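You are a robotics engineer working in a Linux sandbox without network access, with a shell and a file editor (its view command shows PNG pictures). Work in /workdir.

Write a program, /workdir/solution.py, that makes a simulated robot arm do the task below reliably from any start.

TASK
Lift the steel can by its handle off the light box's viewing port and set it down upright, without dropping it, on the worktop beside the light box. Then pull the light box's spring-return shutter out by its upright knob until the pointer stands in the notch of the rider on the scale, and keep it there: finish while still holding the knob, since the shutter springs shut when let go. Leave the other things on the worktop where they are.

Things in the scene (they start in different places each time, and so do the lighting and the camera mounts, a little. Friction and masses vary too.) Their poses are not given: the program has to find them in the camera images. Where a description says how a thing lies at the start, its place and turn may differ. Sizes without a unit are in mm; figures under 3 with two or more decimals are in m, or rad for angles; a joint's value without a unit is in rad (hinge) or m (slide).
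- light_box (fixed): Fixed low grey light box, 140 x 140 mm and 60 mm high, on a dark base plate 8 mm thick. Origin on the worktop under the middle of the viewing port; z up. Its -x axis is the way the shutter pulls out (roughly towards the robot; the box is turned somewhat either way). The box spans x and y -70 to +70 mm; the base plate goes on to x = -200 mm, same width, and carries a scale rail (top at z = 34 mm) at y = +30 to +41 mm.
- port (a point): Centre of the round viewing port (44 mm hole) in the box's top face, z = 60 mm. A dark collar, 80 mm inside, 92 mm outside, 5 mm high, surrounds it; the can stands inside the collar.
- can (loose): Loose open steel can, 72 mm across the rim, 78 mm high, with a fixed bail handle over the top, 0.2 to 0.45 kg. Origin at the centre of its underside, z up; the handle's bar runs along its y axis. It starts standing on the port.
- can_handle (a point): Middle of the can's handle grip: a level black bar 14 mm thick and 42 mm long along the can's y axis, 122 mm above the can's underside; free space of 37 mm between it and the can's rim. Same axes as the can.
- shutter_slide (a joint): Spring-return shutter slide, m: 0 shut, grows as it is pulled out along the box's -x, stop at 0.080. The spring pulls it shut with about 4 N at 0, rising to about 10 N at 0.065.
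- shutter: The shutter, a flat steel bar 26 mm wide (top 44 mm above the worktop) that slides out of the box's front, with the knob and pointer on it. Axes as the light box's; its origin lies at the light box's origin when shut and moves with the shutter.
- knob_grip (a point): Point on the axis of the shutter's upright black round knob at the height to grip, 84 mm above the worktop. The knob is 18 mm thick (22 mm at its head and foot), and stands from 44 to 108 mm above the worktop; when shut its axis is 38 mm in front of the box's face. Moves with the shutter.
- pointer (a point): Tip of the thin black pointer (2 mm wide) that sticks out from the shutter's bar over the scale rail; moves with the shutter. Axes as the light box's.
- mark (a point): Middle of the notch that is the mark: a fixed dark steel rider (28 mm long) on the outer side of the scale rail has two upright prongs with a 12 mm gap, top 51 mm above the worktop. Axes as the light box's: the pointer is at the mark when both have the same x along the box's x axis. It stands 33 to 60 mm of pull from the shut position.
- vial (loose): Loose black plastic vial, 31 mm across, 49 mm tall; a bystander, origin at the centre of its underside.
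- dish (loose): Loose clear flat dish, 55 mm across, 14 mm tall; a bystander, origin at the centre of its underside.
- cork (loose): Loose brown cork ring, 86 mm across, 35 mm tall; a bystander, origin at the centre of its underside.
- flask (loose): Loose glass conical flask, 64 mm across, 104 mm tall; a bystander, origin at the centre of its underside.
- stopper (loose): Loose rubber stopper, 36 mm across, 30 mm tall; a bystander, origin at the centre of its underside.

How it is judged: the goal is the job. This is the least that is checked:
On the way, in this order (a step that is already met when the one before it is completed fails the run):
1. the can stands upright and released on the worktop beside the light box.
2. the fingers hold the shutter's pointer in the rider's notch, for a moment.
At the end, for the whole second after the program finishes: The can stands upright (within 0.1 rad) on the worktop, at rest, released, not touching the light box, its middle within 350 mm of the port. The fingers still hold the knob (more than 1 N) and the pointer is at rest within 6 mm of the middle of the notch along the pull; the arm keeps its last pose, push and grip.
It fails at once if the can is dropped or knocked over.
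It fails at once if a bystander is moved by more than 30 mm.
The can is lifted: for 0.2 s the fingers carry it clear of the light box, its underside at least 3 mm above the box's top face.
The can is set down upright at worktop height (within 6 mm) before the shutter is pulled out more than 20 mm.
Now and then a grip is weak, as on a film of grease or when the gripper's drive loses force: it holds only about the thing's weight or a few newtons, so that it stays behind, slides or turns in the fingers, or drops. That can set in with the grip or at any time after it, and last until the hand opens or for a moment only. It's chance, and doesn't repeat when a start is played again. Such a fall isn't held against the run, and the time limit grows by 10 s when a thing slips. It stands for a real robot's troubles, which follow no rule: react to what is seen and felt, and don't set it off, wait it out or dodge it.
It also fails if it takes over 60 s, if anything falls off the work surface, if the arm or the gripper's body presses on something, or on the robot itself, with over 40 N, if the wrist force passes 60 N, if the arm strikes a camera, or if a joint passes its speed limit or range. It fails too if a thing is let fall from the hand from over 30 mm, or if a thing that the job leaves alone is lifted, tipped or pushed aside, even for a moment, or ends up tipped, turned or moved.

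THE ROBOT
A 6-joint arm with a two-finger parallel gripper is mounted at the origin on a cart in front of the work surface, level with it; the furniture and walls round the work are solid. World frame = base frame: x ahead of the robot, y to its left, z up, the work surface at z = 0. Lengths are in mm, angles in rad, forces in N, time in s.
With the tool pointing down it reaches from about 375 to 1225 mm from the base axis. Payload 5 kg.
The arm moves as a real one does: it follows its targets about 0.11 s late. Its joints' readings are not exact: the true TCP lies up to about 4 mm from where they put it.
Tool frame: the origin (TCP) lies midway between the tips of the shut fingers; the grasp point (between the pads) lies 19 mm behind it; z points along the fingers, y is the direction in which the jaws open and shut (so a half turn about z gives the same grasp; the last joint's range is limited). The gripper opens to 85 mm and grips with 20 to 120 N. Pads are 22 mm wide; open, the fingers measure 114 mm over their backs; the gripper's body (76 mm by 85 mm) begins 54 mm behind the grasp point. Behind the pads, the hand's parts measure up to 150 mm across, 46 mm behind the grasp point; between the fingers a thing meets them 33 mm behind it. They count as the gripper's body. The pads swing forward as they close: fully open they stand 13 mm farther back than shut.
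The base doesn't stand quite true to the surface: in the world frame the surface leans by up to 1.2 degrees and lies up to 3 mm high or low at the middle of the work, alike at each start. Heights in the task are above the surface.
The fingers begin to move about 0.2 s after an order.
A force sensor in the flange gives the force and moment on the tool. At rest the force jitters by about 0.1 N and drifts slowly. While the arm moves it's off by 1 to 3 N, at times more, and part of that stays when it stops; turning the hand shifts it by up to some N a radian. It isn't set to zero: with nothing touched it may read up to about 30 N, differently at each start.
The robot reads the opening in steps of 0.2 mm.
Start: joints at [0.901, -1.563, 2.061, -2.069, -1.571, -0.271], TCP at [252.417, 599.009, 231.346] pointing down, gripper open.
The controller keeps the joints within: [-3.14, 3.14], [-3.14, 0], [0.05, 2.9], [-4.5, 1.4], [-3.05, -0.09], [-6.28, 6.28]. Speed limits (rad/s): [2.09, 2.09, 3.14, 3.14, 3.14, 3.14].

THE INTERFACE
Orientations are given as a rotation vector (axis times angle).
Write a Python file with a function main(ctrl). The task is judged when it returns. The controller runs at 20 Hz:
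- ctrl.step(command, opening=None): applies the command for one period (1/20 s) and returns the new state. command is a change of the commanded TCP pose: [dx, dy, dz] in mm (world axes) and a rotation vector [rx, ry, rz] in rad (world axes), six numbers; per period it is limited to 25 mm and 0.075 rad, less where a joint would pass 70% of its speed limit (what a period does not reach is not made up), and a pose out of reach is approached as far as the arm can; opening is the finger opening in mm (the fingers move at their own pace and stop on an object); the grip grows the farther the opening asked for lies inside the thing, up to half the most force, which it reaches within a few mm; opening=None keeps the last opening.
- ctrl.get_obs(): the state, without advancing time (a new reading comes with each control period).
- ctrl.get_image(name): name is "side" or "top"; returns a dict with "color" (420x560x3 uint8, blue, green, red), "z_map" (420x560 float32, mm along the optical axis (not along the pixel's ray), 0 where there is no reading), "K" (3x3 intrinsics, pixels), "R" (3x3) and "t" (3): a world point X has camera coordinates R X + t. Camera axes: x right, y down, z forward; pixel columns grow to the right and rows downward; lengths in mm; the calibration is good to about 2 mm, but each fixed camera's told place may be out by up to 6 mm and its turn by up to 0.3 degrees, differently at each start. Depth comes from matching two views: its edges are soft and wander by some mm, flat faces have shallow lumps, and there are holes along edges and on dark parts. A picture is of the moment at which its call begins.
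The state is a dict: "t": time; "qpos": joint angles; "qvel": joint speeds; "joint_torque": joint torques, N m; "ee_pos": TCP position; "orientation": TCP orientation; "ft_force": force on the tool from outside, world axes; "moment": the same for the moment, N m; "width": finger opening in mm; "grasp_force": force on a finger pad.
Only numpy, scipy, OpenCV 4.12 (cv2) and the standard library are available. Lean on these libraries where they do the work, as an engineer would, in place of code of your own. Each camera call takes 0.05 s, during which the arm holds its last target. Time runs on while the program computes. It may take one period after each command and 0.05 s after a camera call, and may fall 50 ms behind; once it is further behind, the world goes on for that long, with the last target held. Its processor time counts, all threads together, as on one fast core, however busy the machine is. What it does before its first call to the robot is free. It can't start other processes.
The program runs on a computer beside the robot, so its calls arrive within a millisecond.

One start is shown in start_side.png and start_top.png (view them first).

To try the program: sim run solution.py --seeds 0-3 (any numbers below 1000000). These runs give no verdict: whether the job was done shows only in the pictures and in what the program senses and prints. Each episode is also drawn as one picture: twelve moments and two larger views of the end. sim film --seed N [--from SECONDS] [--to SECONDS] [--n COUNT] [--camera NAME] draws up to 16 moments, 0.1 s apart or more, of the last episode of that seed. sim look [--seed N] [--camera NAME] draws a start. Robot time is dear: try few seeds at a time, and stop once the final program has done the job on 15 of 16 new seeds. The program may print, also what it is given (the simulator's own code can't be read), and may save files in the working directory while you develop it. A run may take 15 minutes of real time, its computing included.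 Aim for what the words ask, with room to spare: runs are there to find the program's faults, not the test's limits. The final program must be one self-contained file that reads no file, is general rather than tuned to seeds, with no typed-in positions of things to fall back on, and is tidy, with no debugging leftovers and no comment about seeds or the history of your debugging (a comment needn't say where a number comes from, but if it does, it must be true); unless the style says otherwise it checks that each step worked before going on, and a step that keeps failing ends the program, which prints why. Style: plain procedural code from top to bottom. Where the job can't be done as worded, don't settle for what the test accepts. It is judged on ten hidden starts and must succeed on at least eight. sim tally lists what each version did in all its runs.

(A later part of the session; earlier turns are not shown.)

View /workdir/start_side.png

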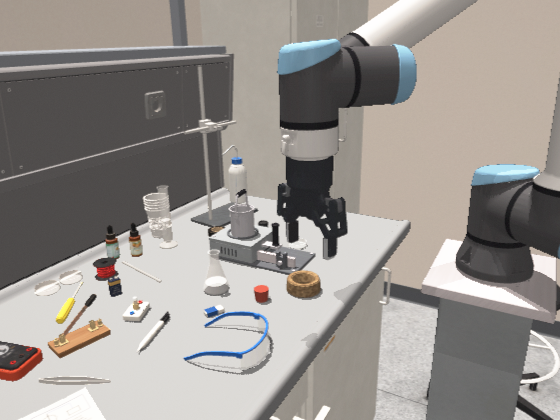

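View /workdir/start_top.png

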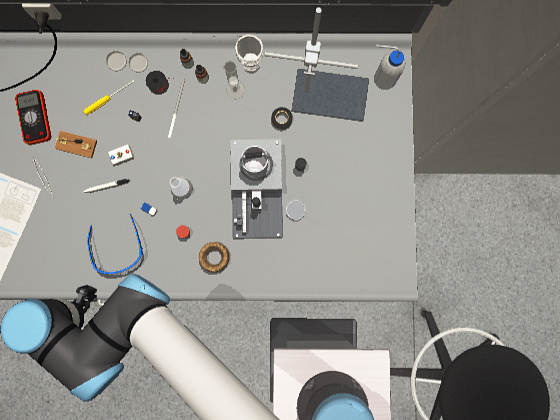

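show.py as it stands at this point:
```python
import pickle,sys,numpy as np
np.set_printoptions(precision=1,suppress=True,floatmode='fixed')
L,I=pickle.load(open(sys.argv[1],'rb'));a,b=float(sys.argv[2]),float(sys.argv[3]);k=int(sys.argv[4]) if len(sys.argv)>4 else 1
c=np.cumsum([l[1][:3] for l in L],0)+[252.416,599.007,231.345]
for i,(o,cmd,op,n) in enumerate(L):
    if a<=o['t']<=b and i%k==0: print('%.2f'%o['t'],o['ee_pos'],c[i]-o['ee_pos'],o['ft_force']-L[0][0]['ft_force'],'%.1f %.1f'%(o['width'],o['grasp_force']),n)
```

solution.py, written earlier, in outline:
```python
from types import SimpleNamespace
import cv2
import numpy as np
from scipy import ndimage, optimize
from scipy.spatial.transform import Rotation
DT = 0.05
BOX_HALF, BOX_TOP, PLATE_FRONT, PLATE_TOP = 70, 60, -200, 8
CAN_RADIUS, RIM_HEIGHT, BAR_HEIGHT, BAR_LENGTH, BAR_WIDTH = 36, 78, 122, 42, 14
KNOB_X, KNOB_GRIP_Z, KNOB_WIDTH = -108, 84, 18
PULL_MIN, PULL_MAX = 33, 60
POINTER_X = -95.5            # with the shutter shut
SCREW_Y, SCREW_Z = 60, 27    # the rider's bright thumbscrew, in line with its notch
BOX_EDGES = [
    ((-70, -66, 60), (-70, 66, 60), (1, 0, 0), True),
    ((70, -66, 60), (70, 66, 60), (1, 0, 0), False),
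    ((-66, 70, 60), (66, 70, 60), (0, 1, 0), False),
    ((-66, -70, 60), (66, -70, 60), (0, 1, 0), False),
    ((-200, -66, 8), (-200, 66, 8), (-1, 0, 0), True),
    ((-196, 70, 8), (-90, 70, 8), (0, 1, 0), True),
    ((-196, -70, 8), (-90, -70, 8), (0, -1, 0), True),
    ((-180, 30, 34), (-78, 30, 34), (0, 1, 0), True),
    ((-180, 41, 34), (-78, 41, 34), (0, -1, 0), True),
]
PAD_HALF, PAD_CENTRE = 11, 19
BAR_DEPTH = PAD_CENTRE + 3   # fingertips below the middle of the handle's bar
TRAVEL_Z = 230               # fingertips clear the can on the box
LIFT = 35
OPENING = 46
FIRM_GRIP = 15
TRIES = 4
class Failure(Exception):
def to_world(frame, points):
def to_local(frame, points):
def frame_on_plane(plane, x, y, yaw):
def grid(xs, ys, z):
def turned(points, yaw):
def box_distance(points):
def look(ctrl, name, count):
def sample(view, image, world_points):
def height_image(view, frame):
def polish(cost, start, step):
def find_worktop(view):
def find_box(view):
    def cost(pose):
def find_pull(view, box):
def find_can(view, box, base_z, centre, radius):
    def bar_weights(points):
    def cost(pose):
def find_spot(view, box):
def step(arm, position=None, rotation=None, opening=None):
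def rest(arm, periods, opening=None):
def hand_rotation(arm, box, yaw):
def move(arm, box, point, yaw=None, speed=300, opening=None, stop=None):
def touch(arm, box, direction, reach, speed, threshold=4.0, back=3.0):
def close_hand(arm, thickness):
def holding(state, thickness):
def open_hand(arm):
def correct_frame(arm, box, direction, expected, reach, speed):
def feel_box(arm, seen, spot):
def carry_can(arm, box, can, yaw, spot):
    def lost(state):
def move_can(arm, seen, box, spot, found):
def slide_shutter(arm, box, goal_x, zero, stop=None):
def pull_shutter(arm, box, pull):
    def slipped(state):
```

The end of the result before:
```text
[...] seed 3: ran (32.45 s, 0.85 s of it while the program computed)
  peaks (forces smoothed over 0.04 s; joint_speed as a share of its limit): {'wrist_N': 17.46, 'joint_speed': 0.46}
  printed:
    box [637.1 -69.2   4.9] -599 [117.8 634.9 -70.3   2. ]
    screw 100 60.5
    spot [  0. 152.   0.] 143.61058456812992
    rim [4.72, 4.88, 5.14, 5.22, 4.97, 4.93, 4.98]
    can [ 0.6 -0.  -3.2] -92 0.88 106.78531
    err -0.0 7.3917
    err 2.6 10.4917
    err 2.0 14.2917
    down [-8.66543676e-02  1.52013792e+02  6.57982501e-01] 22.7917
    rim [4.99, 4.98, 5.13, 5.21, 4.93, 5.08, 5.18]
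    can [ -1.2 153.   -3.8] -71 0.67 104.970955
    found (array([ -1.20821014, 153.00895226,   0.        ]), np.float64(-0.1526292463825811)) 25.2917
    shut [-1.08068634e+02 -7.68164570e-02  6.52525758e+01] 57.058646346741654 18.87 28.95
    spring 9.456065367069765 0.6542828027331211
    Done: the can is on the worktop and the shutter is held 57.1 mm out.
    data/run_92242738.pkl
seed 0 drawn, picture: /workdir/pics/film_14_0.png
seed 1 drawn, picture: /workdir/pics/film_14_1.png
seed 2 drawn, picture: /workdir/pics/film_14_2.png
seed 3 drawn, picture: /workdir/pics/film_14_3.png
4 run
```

```bash
cd /workdir; cat > end.py <<'E'
import pickle,sys,io,contextlib
from solution import *
class C:
    def __init__(s,d): s.d=d;s.i=0
    def get_image(s,n): s.i+=1;return s.d[s.i%len(s.d)]
def rect(v,F,g): return np.clip(np.dstack([ndimage.map_coordinates(v['color'][...,k],pix(v,to_world(F,g)),order=3) for k in range(3)]),0,255).astype(np.uint8).copy()
def pix(v,w):
    q=(w@v['R'].T+v['t'])@v['K'].T;return [q[...,1]/q[...,2],q[...,0]/q[...,2]]
cols=[]
for fn in sys.argv[1:]:
    L,I=pickle.load(open(fn,'rb'))
    with contextlib.redirect_stdout(io.StringIO()):
        v0=look(C([i[2] for i in I[:4]]),'top',4);F=find_box(v0);p=find_pull(v0,F)
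    vt=look(C([i[2] for i in I[-4:-2]]),'top',2);vs=look(C([i[2] for i in I[-2:]]),'side',2)
    g=grid(np.arange(-75,-195,-1/3),np.arange(80,-40,-1/4),42)
    a=rect(vt,F,g)
    r=int((-75-(POINTER_X-p))*3);cv2.line(a,(0,r),(30,r),(0,0,255))
    y,x=[int(k) for k in pix(vs,to_world(F,[-135,35,50]))]
    b=cv2.resize(vs['color'][y-24:y+24,x-24:x+24],None,fx=10,fy=10,interpolation=cv2.INTER_CUBIC)
    b=(255*(np.clip(b,0,255)/255)**.6).astype(np.uint8)
    cols.append(np.vstack([a,b]))
while len(cols)%4: cols.append(cols[0]*0)
cv2.imwrite('a.png',np.vstack([np.hstack(cols[i:i+4]) for i in range(0,len(cols),4)]))
E
python3 end.py data/run_922427{40,47}.pkl data/run_92242805.pkl data/run_92242738.pkl; python3 show.py data/run_92242747.pkl 17.3 20.5 2;python3 show.py data/run_92242747.pkl 22.9 23.7 1; python3 show.py data/run_92242747.pkl 27.8 33 2
```

View /workdir/a.png

View /workdir/pics/film_14_3.png

```text
17.33 [628.4  11.1 169.3] [  0.1   0.1 -10.4] [ 1.6  2.5 -2.2] 46.0 0.0 move<carry_can:382
17.43 [628.2  11.2 160.4] [ 0.3 -0.0 -2.6] [ 1.6  3.1 -1.0] 46.0 0.0 rest<carry_can:383
17.53 [628.3  11.3 158.0] [ 0.2 -0.0 -0.2] [ 2.1  3.2 -0.1] 46.0 0.0 close_hand<carry_can:384
17.63 [628.5  11.2 157.8] [ 0.1 -0.0  0.0] [1.8 3.3 0.1] 46.0 0.0 close_hand<carry_can:384
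17.73 [628.5  11.2 157.8] [ 0.0 -0.0  0.0] [1.8 3.3 0.0] 40.2 0.0 close_hand<carry_can:384
17.83 [628.5  11.2 157.8] [ 0.0 -0.0  0.0] [1.7 3.5 0.0] 25.3 0.0 close_hand<carry_can:384
17.93 [628.6  11.2 157.8] [-0.0  0.0 -0.1] [ 2.4  3.6 -0.7] 12.2 58.5 close_hand<carry_can:384
18.03 [628.6  11.2 157.8] [-0.1  0.0 -0.1] [1.6 3.3 0.8] 12.2 58.3 rest<close_hand:327
18.13 [628.6  11.2 157.9] [-0.0  0.0  1.0] [ 2.0  3.5 -0.9] 12.2 58.3 move<carry_can:388
18.23 [628.2  11.3 159.5] [ 0.3 -0.1  7.1] [ 1.6  3.0 -3.2] 12.2 58.3 move<carry_can:388
18.33 [628.1  11.2 166.6] [ 0.4 -0.2 11.7] [ 2.4  3.4 -3.5] 12.2 58.3 move<carry_can:388
18.43 [628.3  11.0 177.6] [ 0.2 -0.2 11.1] [ 1.8  3.1 -2.6] 12.2 58.3 move<carry_can:388
18.53 [628.5  10.9 187.4] [-0.0 -0.1  5.4] [ 1.5  3.0 -0.7] 12.2 58.3 move<carry_can:388
18.63 [628.5  11.4 191.9] [-1.2  3.9  0.9] [ 2.5  2.3 -2.2] 12.2 58.3 move<carry_can:388
18.73 [627.0  16.3 192.7] [-3.2 11.6  0.3] [ 2.0  0.5 -2.5] 12.2 58.3 move<carry_can:388
18.83 [623.6  28.7 192.8] [-5.2 18.8  0.4] [ 1.9  1.7 -1.8] 12.2 58.3 move<carry_can:388
18.93 [618.4  47.7 193.0] [-6.6 23.8  0.5] [ 2.5  1.1 -2.1] 12.2 58.3 move<carry_can:388
19.03 [612.0  71.0 193.3] [-7.2 25.9  0.5] [ 1.4  2.7 -2.1] 12.2 58.3 move<carry_can:388
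19.13 [605.1  96.0 193.6] [-6.9 24.9  0.5] [ 1.2  1.7 -2.9] 12.2 58.3 move<carry_can:388
19.23 [598.5 119.5 193.9] [-5.8 20.9  0.4] [ 2.8  2.6 -2.4] 12.2 58.3 move<carry_can:388
19.33 [593.1 138.7 194.1] [-3.9 14.4  0.4] [ 1.7  3.5 -2.3] 12.2 58.3 move<carry_can:388
19.43 [589.5 151.4 194.3] [-1.5  6.1  0.3] [ 1.5  4.3 -2.5] 12.2 58.3 move<carry_can:388
19.53 [588.2 156.5 193.8] [-0.2  1.1 -4.0] [ 1.8  3.0 -2.0] 12.2 58.4 move<carry_can:388
19.63 [588.2 157.5 188.8] [ -0.2   0.2 -11.8] [ 1.5  3.1 -0.8] 12.2 58.4 move<carry_can:388
19.73 [588.2 157.8 176.6] [ -0.1   0.2 -17.0] [ 1.5  2.6 -1.1] 12.2 58.4 move<carry_can:388
19.83 [588.1 157.9 159.9] [ -0.1   0.2 -17.8] [ 2.8  2.9 -2.0] 12.2 58.4 move<carry_can:388
19.93 [587.9 158.1 142.9] [  0.1   0.2 -13.7] [ 1.7  2.7 -3.2] 12.2 58.3 move<carry_can:388
20.03 [587.7 158.3 130.5] [ 0.3  0.1 -6.0] [ 1.3  3.1 -3.5] 12.2 58.3 move<carry_can:388
20.13 [587.5 158.3 125.2] [ 0.5  0.0 -0.7] [ 1.6  3.7 -2.8] 12.2 58.4 rest<touch:310
20.23 [587.7 158.3 124.4] [0.3 0.0 0.2] [ 1.8  3.5 -2.3] 12.2 58.4 rest<touch:310
20.33 [587.8 158.3 124.3] [ 0.2 -0.0 -0.2] [ 1.7  3.3 -2.3] 12.2 58.4 touch<carry_can:390
20.43 [587.9 158.4 123.9] [ 0.2  0.0 -0.7] [ 2.0  3.4 -2.7] 12.2 58.4 touch<carry_can:390
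22.93 [587.8 158.6 101.4] [ 0.2  0.0 -0.8] [ 2.4  3.8 -1.6] 12.2 58.4 touch<carry_can:390
22.98 [587.8 158.6 101.0] [ 0.2  0.0 -0.8] [ 2.0  3.4 -1.6] 12.2 58.4 touch<carry_can:390
23.03 [587.8 158.6 100.5] [ 0.2  0.0 -0.8] [ 1.6  3.7 -1.8] 12.2 58.4 touch<carry_can:390
23.08 [587.8 158.6 100.1] [ 0.2  0.0 -0.8] [ 1.8  4.2 -1.8] 12.2 58.4 touch<carry_can:390
23.13 [587.8 158.6  99.6] [ 0.2  0.0 -0.8] [ 1.6  3.4 -2.0] 12.2 58.4 touch<carry_can:390
23.18 [587.8 158.6  99.2] [ 0.2  0.0 -0.8] [-0.4  2.3  5.8] 12.2 59.3 touch<carry_can:390
23.23 [588.1 158.6  99.1] [-0.1  0.0 -0.0] [0.3 2.8 8.3] 12.2 59.4 touch<carry_can:390
23.28 [588.2 158.6  99.1] [-0.2  0.0 -0.1] [0.8 3.3 4.1] 12.2 58.9 open_hand<move_can:400
23.33 [588.1 158.6  99.2] [-0.1  0.0 -0.1] [1.2 3.1 2.1] 12.2 58.7 open_hand<move_can:400
23.38 [588.1 158.6  99.2] [-0.1  0.0 -0.1] [1.7 3.0 1.5] 12.2 58.7 open_hand<move_can:400
23.43 [588.1 158.6  99.1] [-0.1  0.0 -0.1] [1.7 3.0 1.3] 12.2 58.7 open_hand<move_can:400
23.48 [588.0 158.6  99.1] [ 0.0 -0.0  0.0] [2.0 3.3 0.5] 18.2 0.0 open_hand<move_can:400
23.53 [588.0 158.6  99.1] [ 0.0 -0.0  0.0] [2.0 3.3 0.4] 25.5 0.0 open_hand<move_can:400
23.58 [588.0 158.6  99.1] [ 0.0 -0.0 -0.0] [1.9 3.5 0.3] 33.1 0.0 open_hand<move_can:400
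23.63 [588.0 158.6  99.1] [ 0.0 -0.0  0.0] [1.9 3.3 0.3] 40.4 0.0 open_hand<move_can:400
23.68 [588.0 158.6  99.1] [ 0.0 -0.0 -0.0] [2.0 3.5 0.2] 45.7 0.0 open_hand<move_can:400
27.88 [520.7 -16.7  62.5] [ 0.1 -0.0 -0.0] [ 1.7  2.5 -0.2] 46.0 0.0 rest<pull_shutter:440
27.98 [520.8 -16.8  62.4] [ 0.0 -0.0  0.0] [1.8 2.6 0.1] 46.0 0.0 close_hand<pull_shutter:441
28.07 [520.9 -16.8  62.5] [ 0.0 -0.0  0.0] [2.1 2.5 0.1] 46.0 0.0 close_hand<pull_shutter:441
28.18 [520.9 -16.8  62.5] [ 0.0 -0.0  0.0] [ 2.1  2.4 -0.1] 40.2 0.0 close_hand<pull_shutter:441
28.27 [520.9 -16.8  62.5] [-0.0 -0.0 -0.0] [8.5 4.6 1.5] 25.3 3.2 close_hand<pull_shutter:441
28.38 [521.3 -16.8  62.8] [-0.5 -0.0 -0.3] [5.0 5.7 3.6] 18.4 59.7 close_hand<pull_shutter:441
28.48 [521.3 -16.8  62.8] [-0.5 -0.0 -0.3] [5.2 5.5 3.5] 18.4 59.7 rest<close_hand:327
28.57 [521.3 -16.8  62.8] [-0.5 -0.0 -0.3] [5.1 5.4 3.6] 18.4 59.7 rest<touch:310
28.68 [521.3 -16.8  62.8] [-0.5 -0.0 -0.3] [5.1 5.5 3.5] 18.4 59.7 rest<touch:310
28.77 [521.3 -16.7  62.8] [-0.2  0.0 -0.3] [4.6 5.1 3.6] 18.4 59.7 touch<pull_shutter:443
28.88 [521.6 -16.7  62.8] [-0.0  0.1 -0.3] [4.5 5.6 3.7] 18.4 59.7 touch<pull_shutter:443
28.98 [522.0 -16.6  62.8] [ 0.0  0.1 -0.3] [4.7 5.7 3.7] 18.4 59.7 touch<pull_shutter:443
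29.07 [522.5 -16.4  62.8] [ 0.0  0.1 -0.3] [4.7 5.7 3.8] 18.4 59.7 touch<pull_shutter:443
29.18 [523.0 -16.3  62.8] [ 0.0  0.1 -0.3] [4.4 5.9 3.7] 18.4 59.7 touch<pull_shutter:443
29.27 [523.5 -16.2  62.8] [ 0.0  0.1 -0.3] [4.2 5.8 3.7] 18.4 59.7 touch<pull_shutter:443
29.38 [523.8 -16.1  62.7] [ 0.2  0.2 -0.3] [-4.0  3.9 10.5] 18.4 59.1 touch<pull_shutter:443
29.48 [523.8 -16.1  62.7] [-0.5  0.0 -0.2] [-4.9  3.7 11.8] 18.4 58.9 slide_shutter<pull_shutter:445
29.57 [523.6 -16.2  62.8] [-1.4 -0.2 -0.3] [5.7 4.6 1.2] 18.4 60.0 slide_shutter<pull_shutter:445
29.68 [522.5 -16.5  62.8] [-2.5 -0.5 -0.3] [6.1 4.3 0.3] 18.4 60.1 slide_shutter<pull_shutter:445
29.77 [520.3 -17.1  62.8] [-3.5 -0.8 -0.3] [5.3 4.2 0.2] 18.4 60.1 slide_shutter<pull_shutter:445
29.88 [517.2 -17.9  62.8] [-4.4 -1.0 -0.3] [6.5 4.2 0.1] 18.4 60.1 slide_shutter<pull_shutter:445
29.98 [513.3 -19.0  62.8] [-5.1 -1.2 -0.3] [ 6.9  4.5 -0.2] 18.4 60.1 slide_shutter<pull_shutter:445
30.07 [508.8 -20.3  62.8] [-5.6 -1.3 -0.3] [7.8 3.9 0.2] 18.4 60.2 slide_shutter<pull_shutter:445
30.18 [503.8 -21.6  62.8] [-5.9 -1.4 -0.3] [ 7.7  4.6 -0.9] 18.4 60.2 slide_shutter<pull_shutter:445
30.27 [498.6 -23.0  62.8] [-5.9 -1.4 -0.3] [ 8.5  4.1 -1.2] 18.4 60.3 slide_shutter<pull_shutter:445
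30.38 [493.5 -24.4  62.8] [-5.6 -1.3 -0.3] [ 9.6  4.3 -0.9] 18.4 60.3 slide_shutter<pull_shutter:445
30.48 [488.7 -25.8  62.8] [-5.2 -1.2 -0.4] [ 9.8  4.3 -1.4] 18.4 60.3 slide_shutter<pull_shutter:445
30.57 [484.4 -27.0  62.8] [-4.5 -1.0 -0.4] [10.3  3.7 -2.2] 18.4 60.3 slide_shutter<pull_shutter:445
30.68 [480.8 -27.9  62.8] [-3.6 -0.7 -0.4] [ 9.9  4.3 -1.7] 18.4 60.4 slide_shutter<pull_shutter:445
30.77 [478.1 -28.7  62.8] [-2.6 -0.4 -0.4] [ 9.3  4.1 -1.9] 18.4 60.4 slide_shutter<pull_shutter:445
30.88 [476.4 -29.1  62.8] [-1.4 -0.1 -0.4] [10.2  3.8 -1.9] 18.4 60.4 slide_shutter<pull_shutter:445
30.98 [475.8 -29.3  62.8] [-0.8  0.0 -0.4] [10.6  3.8 -2.2] 18.4 60.4 rest<pull_shutter:446
31.07 [475.6 -29.4  62.8] [-0.7  0.1 -0.4] [10.5  4.0 -2.2] 18.4 60.4 rest<pull_shutter:446
31.18 [475.6 -29.4  62.8] [-0.6  0.1 -0.4] [10.5  4.2 -2.1] 18.4 60.4 rest<pull_shutter:446
31.27 [475.6 -29.4  62.8] [-0.6  0.1 -0.4] [10.5  3.7 -2.0] 18.4 60.4 rest<pull_shutter:446
```

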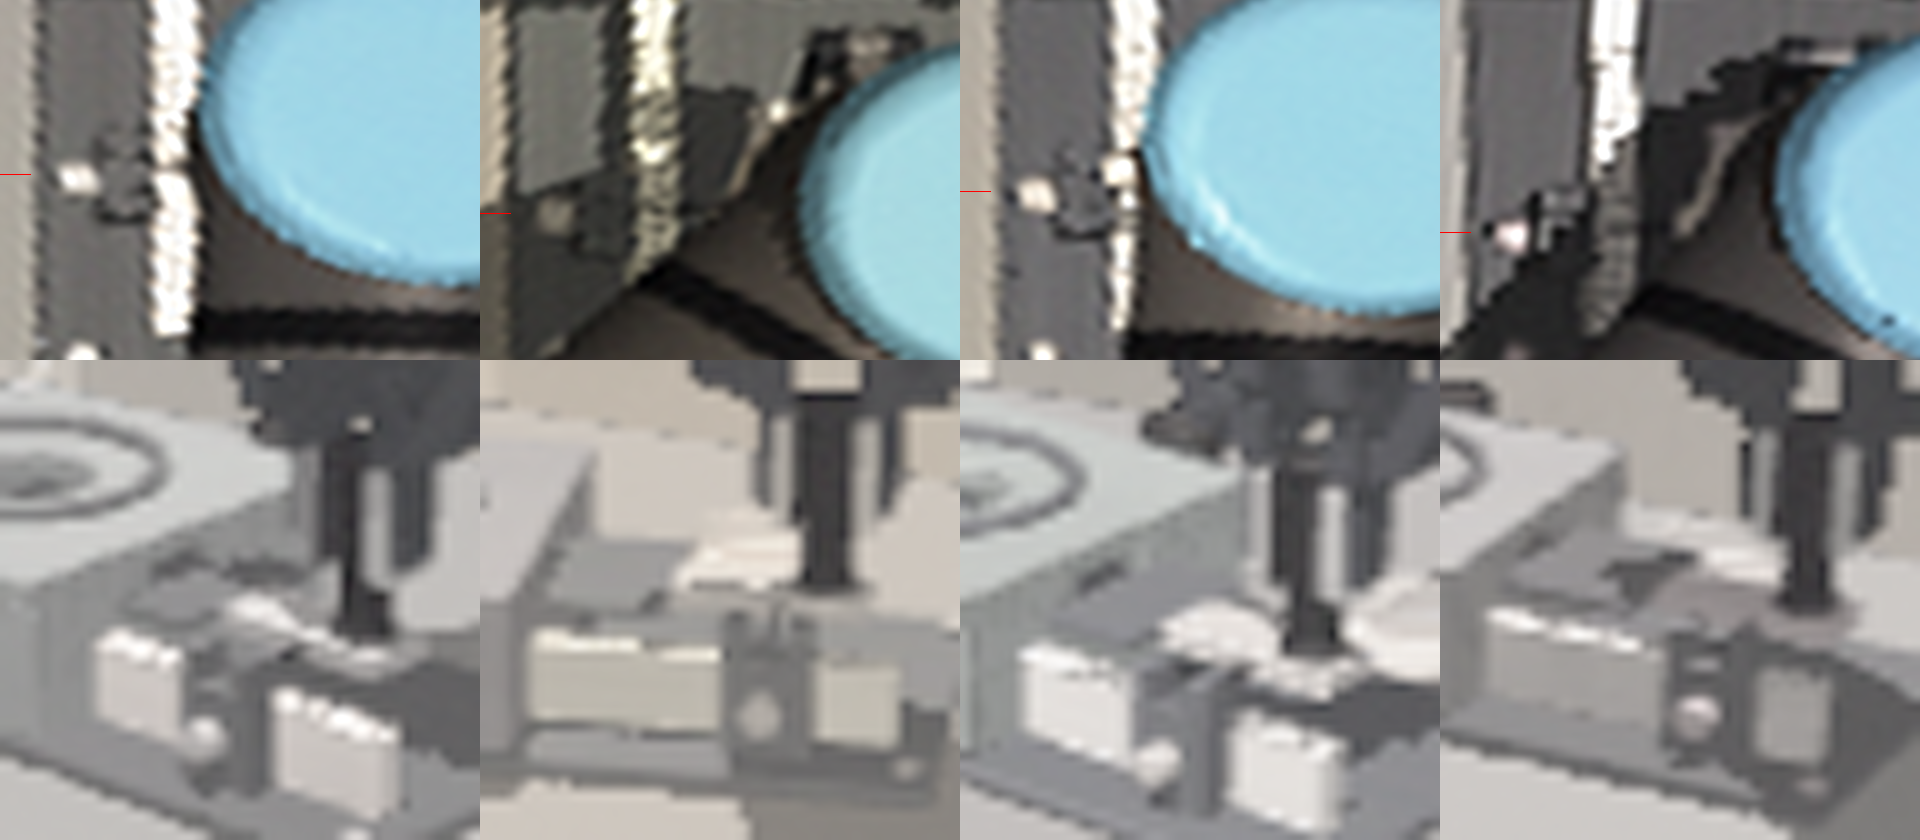

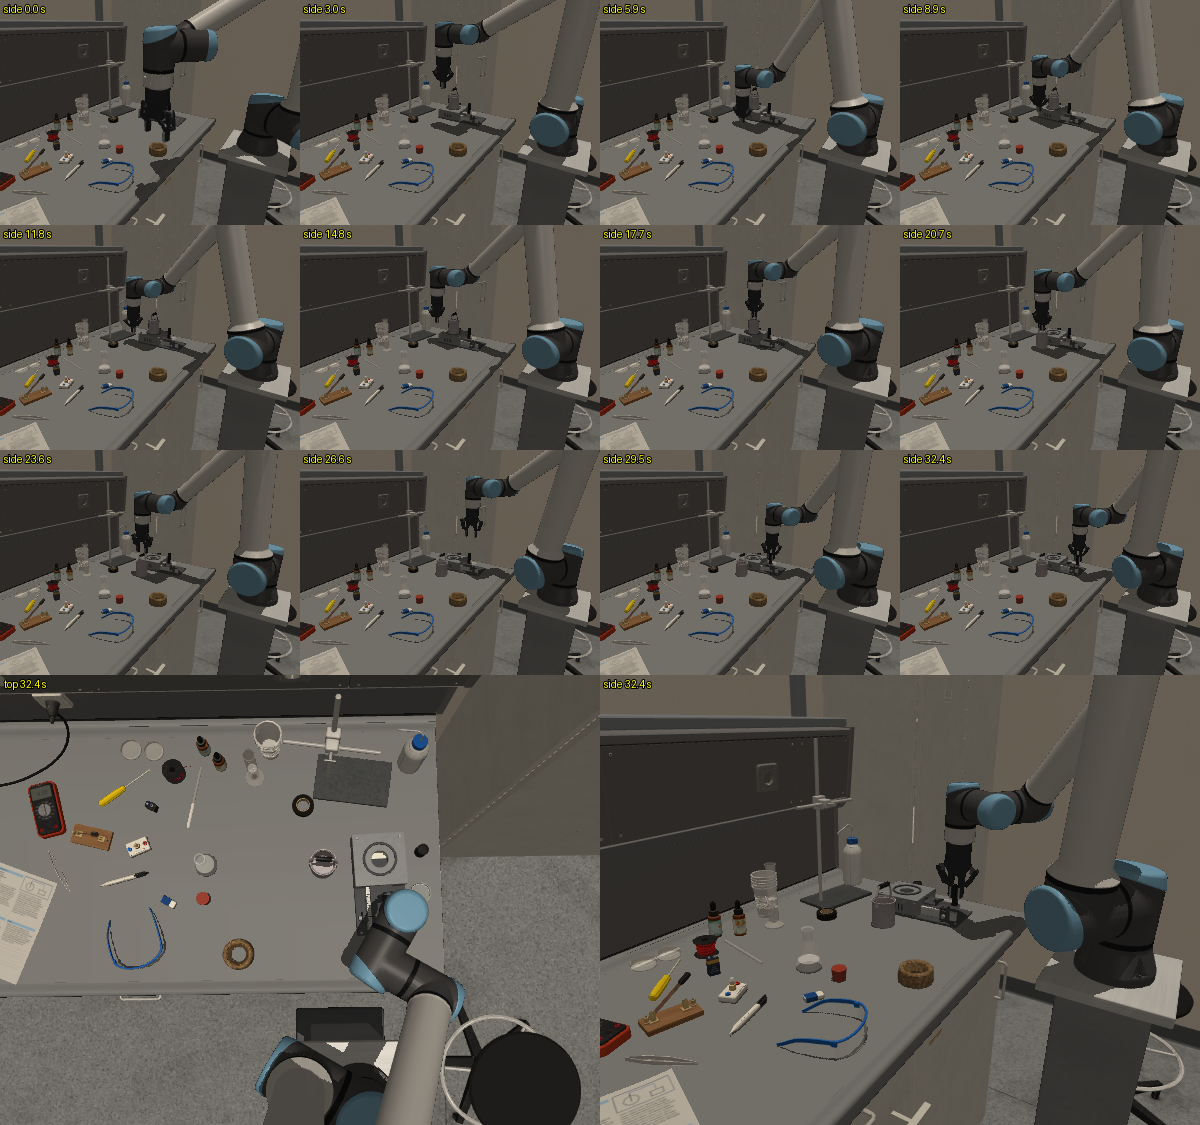

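```bash
cd /workdir; cat > avg.py <<'E'
import pickle,sys,io,contextlib,glob
from solution import *
import solution
class C:
    def __init__(s,d): s.d=d;s.i=0
    def get_image(s,n): s.i+=1;return s.d[s.i%len(s.d)]
S=[pickle.load(open(f'data/s{i}.pkl','rb'))['top'] for i in range(8)]
for fn in sys.argv[1:]: S.append([i[2] for i in pickle.load(open(fn,'rb'))[1][:4]])
A=[];B=[];P=[]
for s in S:
    with contextlib.redirect_stdout(io.StringIO()):
        v=look(C(s),'top',4);F=find_box(v)
        solution.PULL_MIN,solution.PULL_MAX=30,63;p=find_pull(v,F)
    xs=np.arange(-85,-106,-.25)
    pr=sample(v,v['grey'],to_world(F,grid(xs,np.arange(18,39,.5),42))).mean(1)
    P.append(pr-np.median(pr))
    print(round(p,1),xs[ndimage.gaussian_filter1d(pr,3)[20:-20].argmin()+20])
    A.append(sample(v,v['grey'],to_world(F,grid(POINTER_X-p+np.arange(30,-30,-.1),np.arange(75,15,-.1),48))))
    B.append(sample(v,v['grey'],to_world(F,grid(POINTER_X+np.arange(30,-30,-.1),np.arange(50,-10,-.1),42))))
print('mean pointer',xs[np.mean(P,0).argmin()])
a=np.clip((np.mean(A,0)-50)*3,0,255);b=np.mean(B,0)
im=cv2.cvtColor(np.hstack([a,b]).astype(np.uint8),cv2.COLOR_GRAY2BGR)
for r in (160,240,300,360,440): im[r,::8]=(0,0,255)
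cv2.imwrite('b.png',im)
E
python3 avg.py
```

View /workdir/b.png

```text
50.6 -95.5
37.6 -95.25
43.4 -95.0
57.1 -94.25
42.9 -94.75
56.4 -95.0
32.2 -94.75
51.2 -95.5
mean pointer -95.0
```

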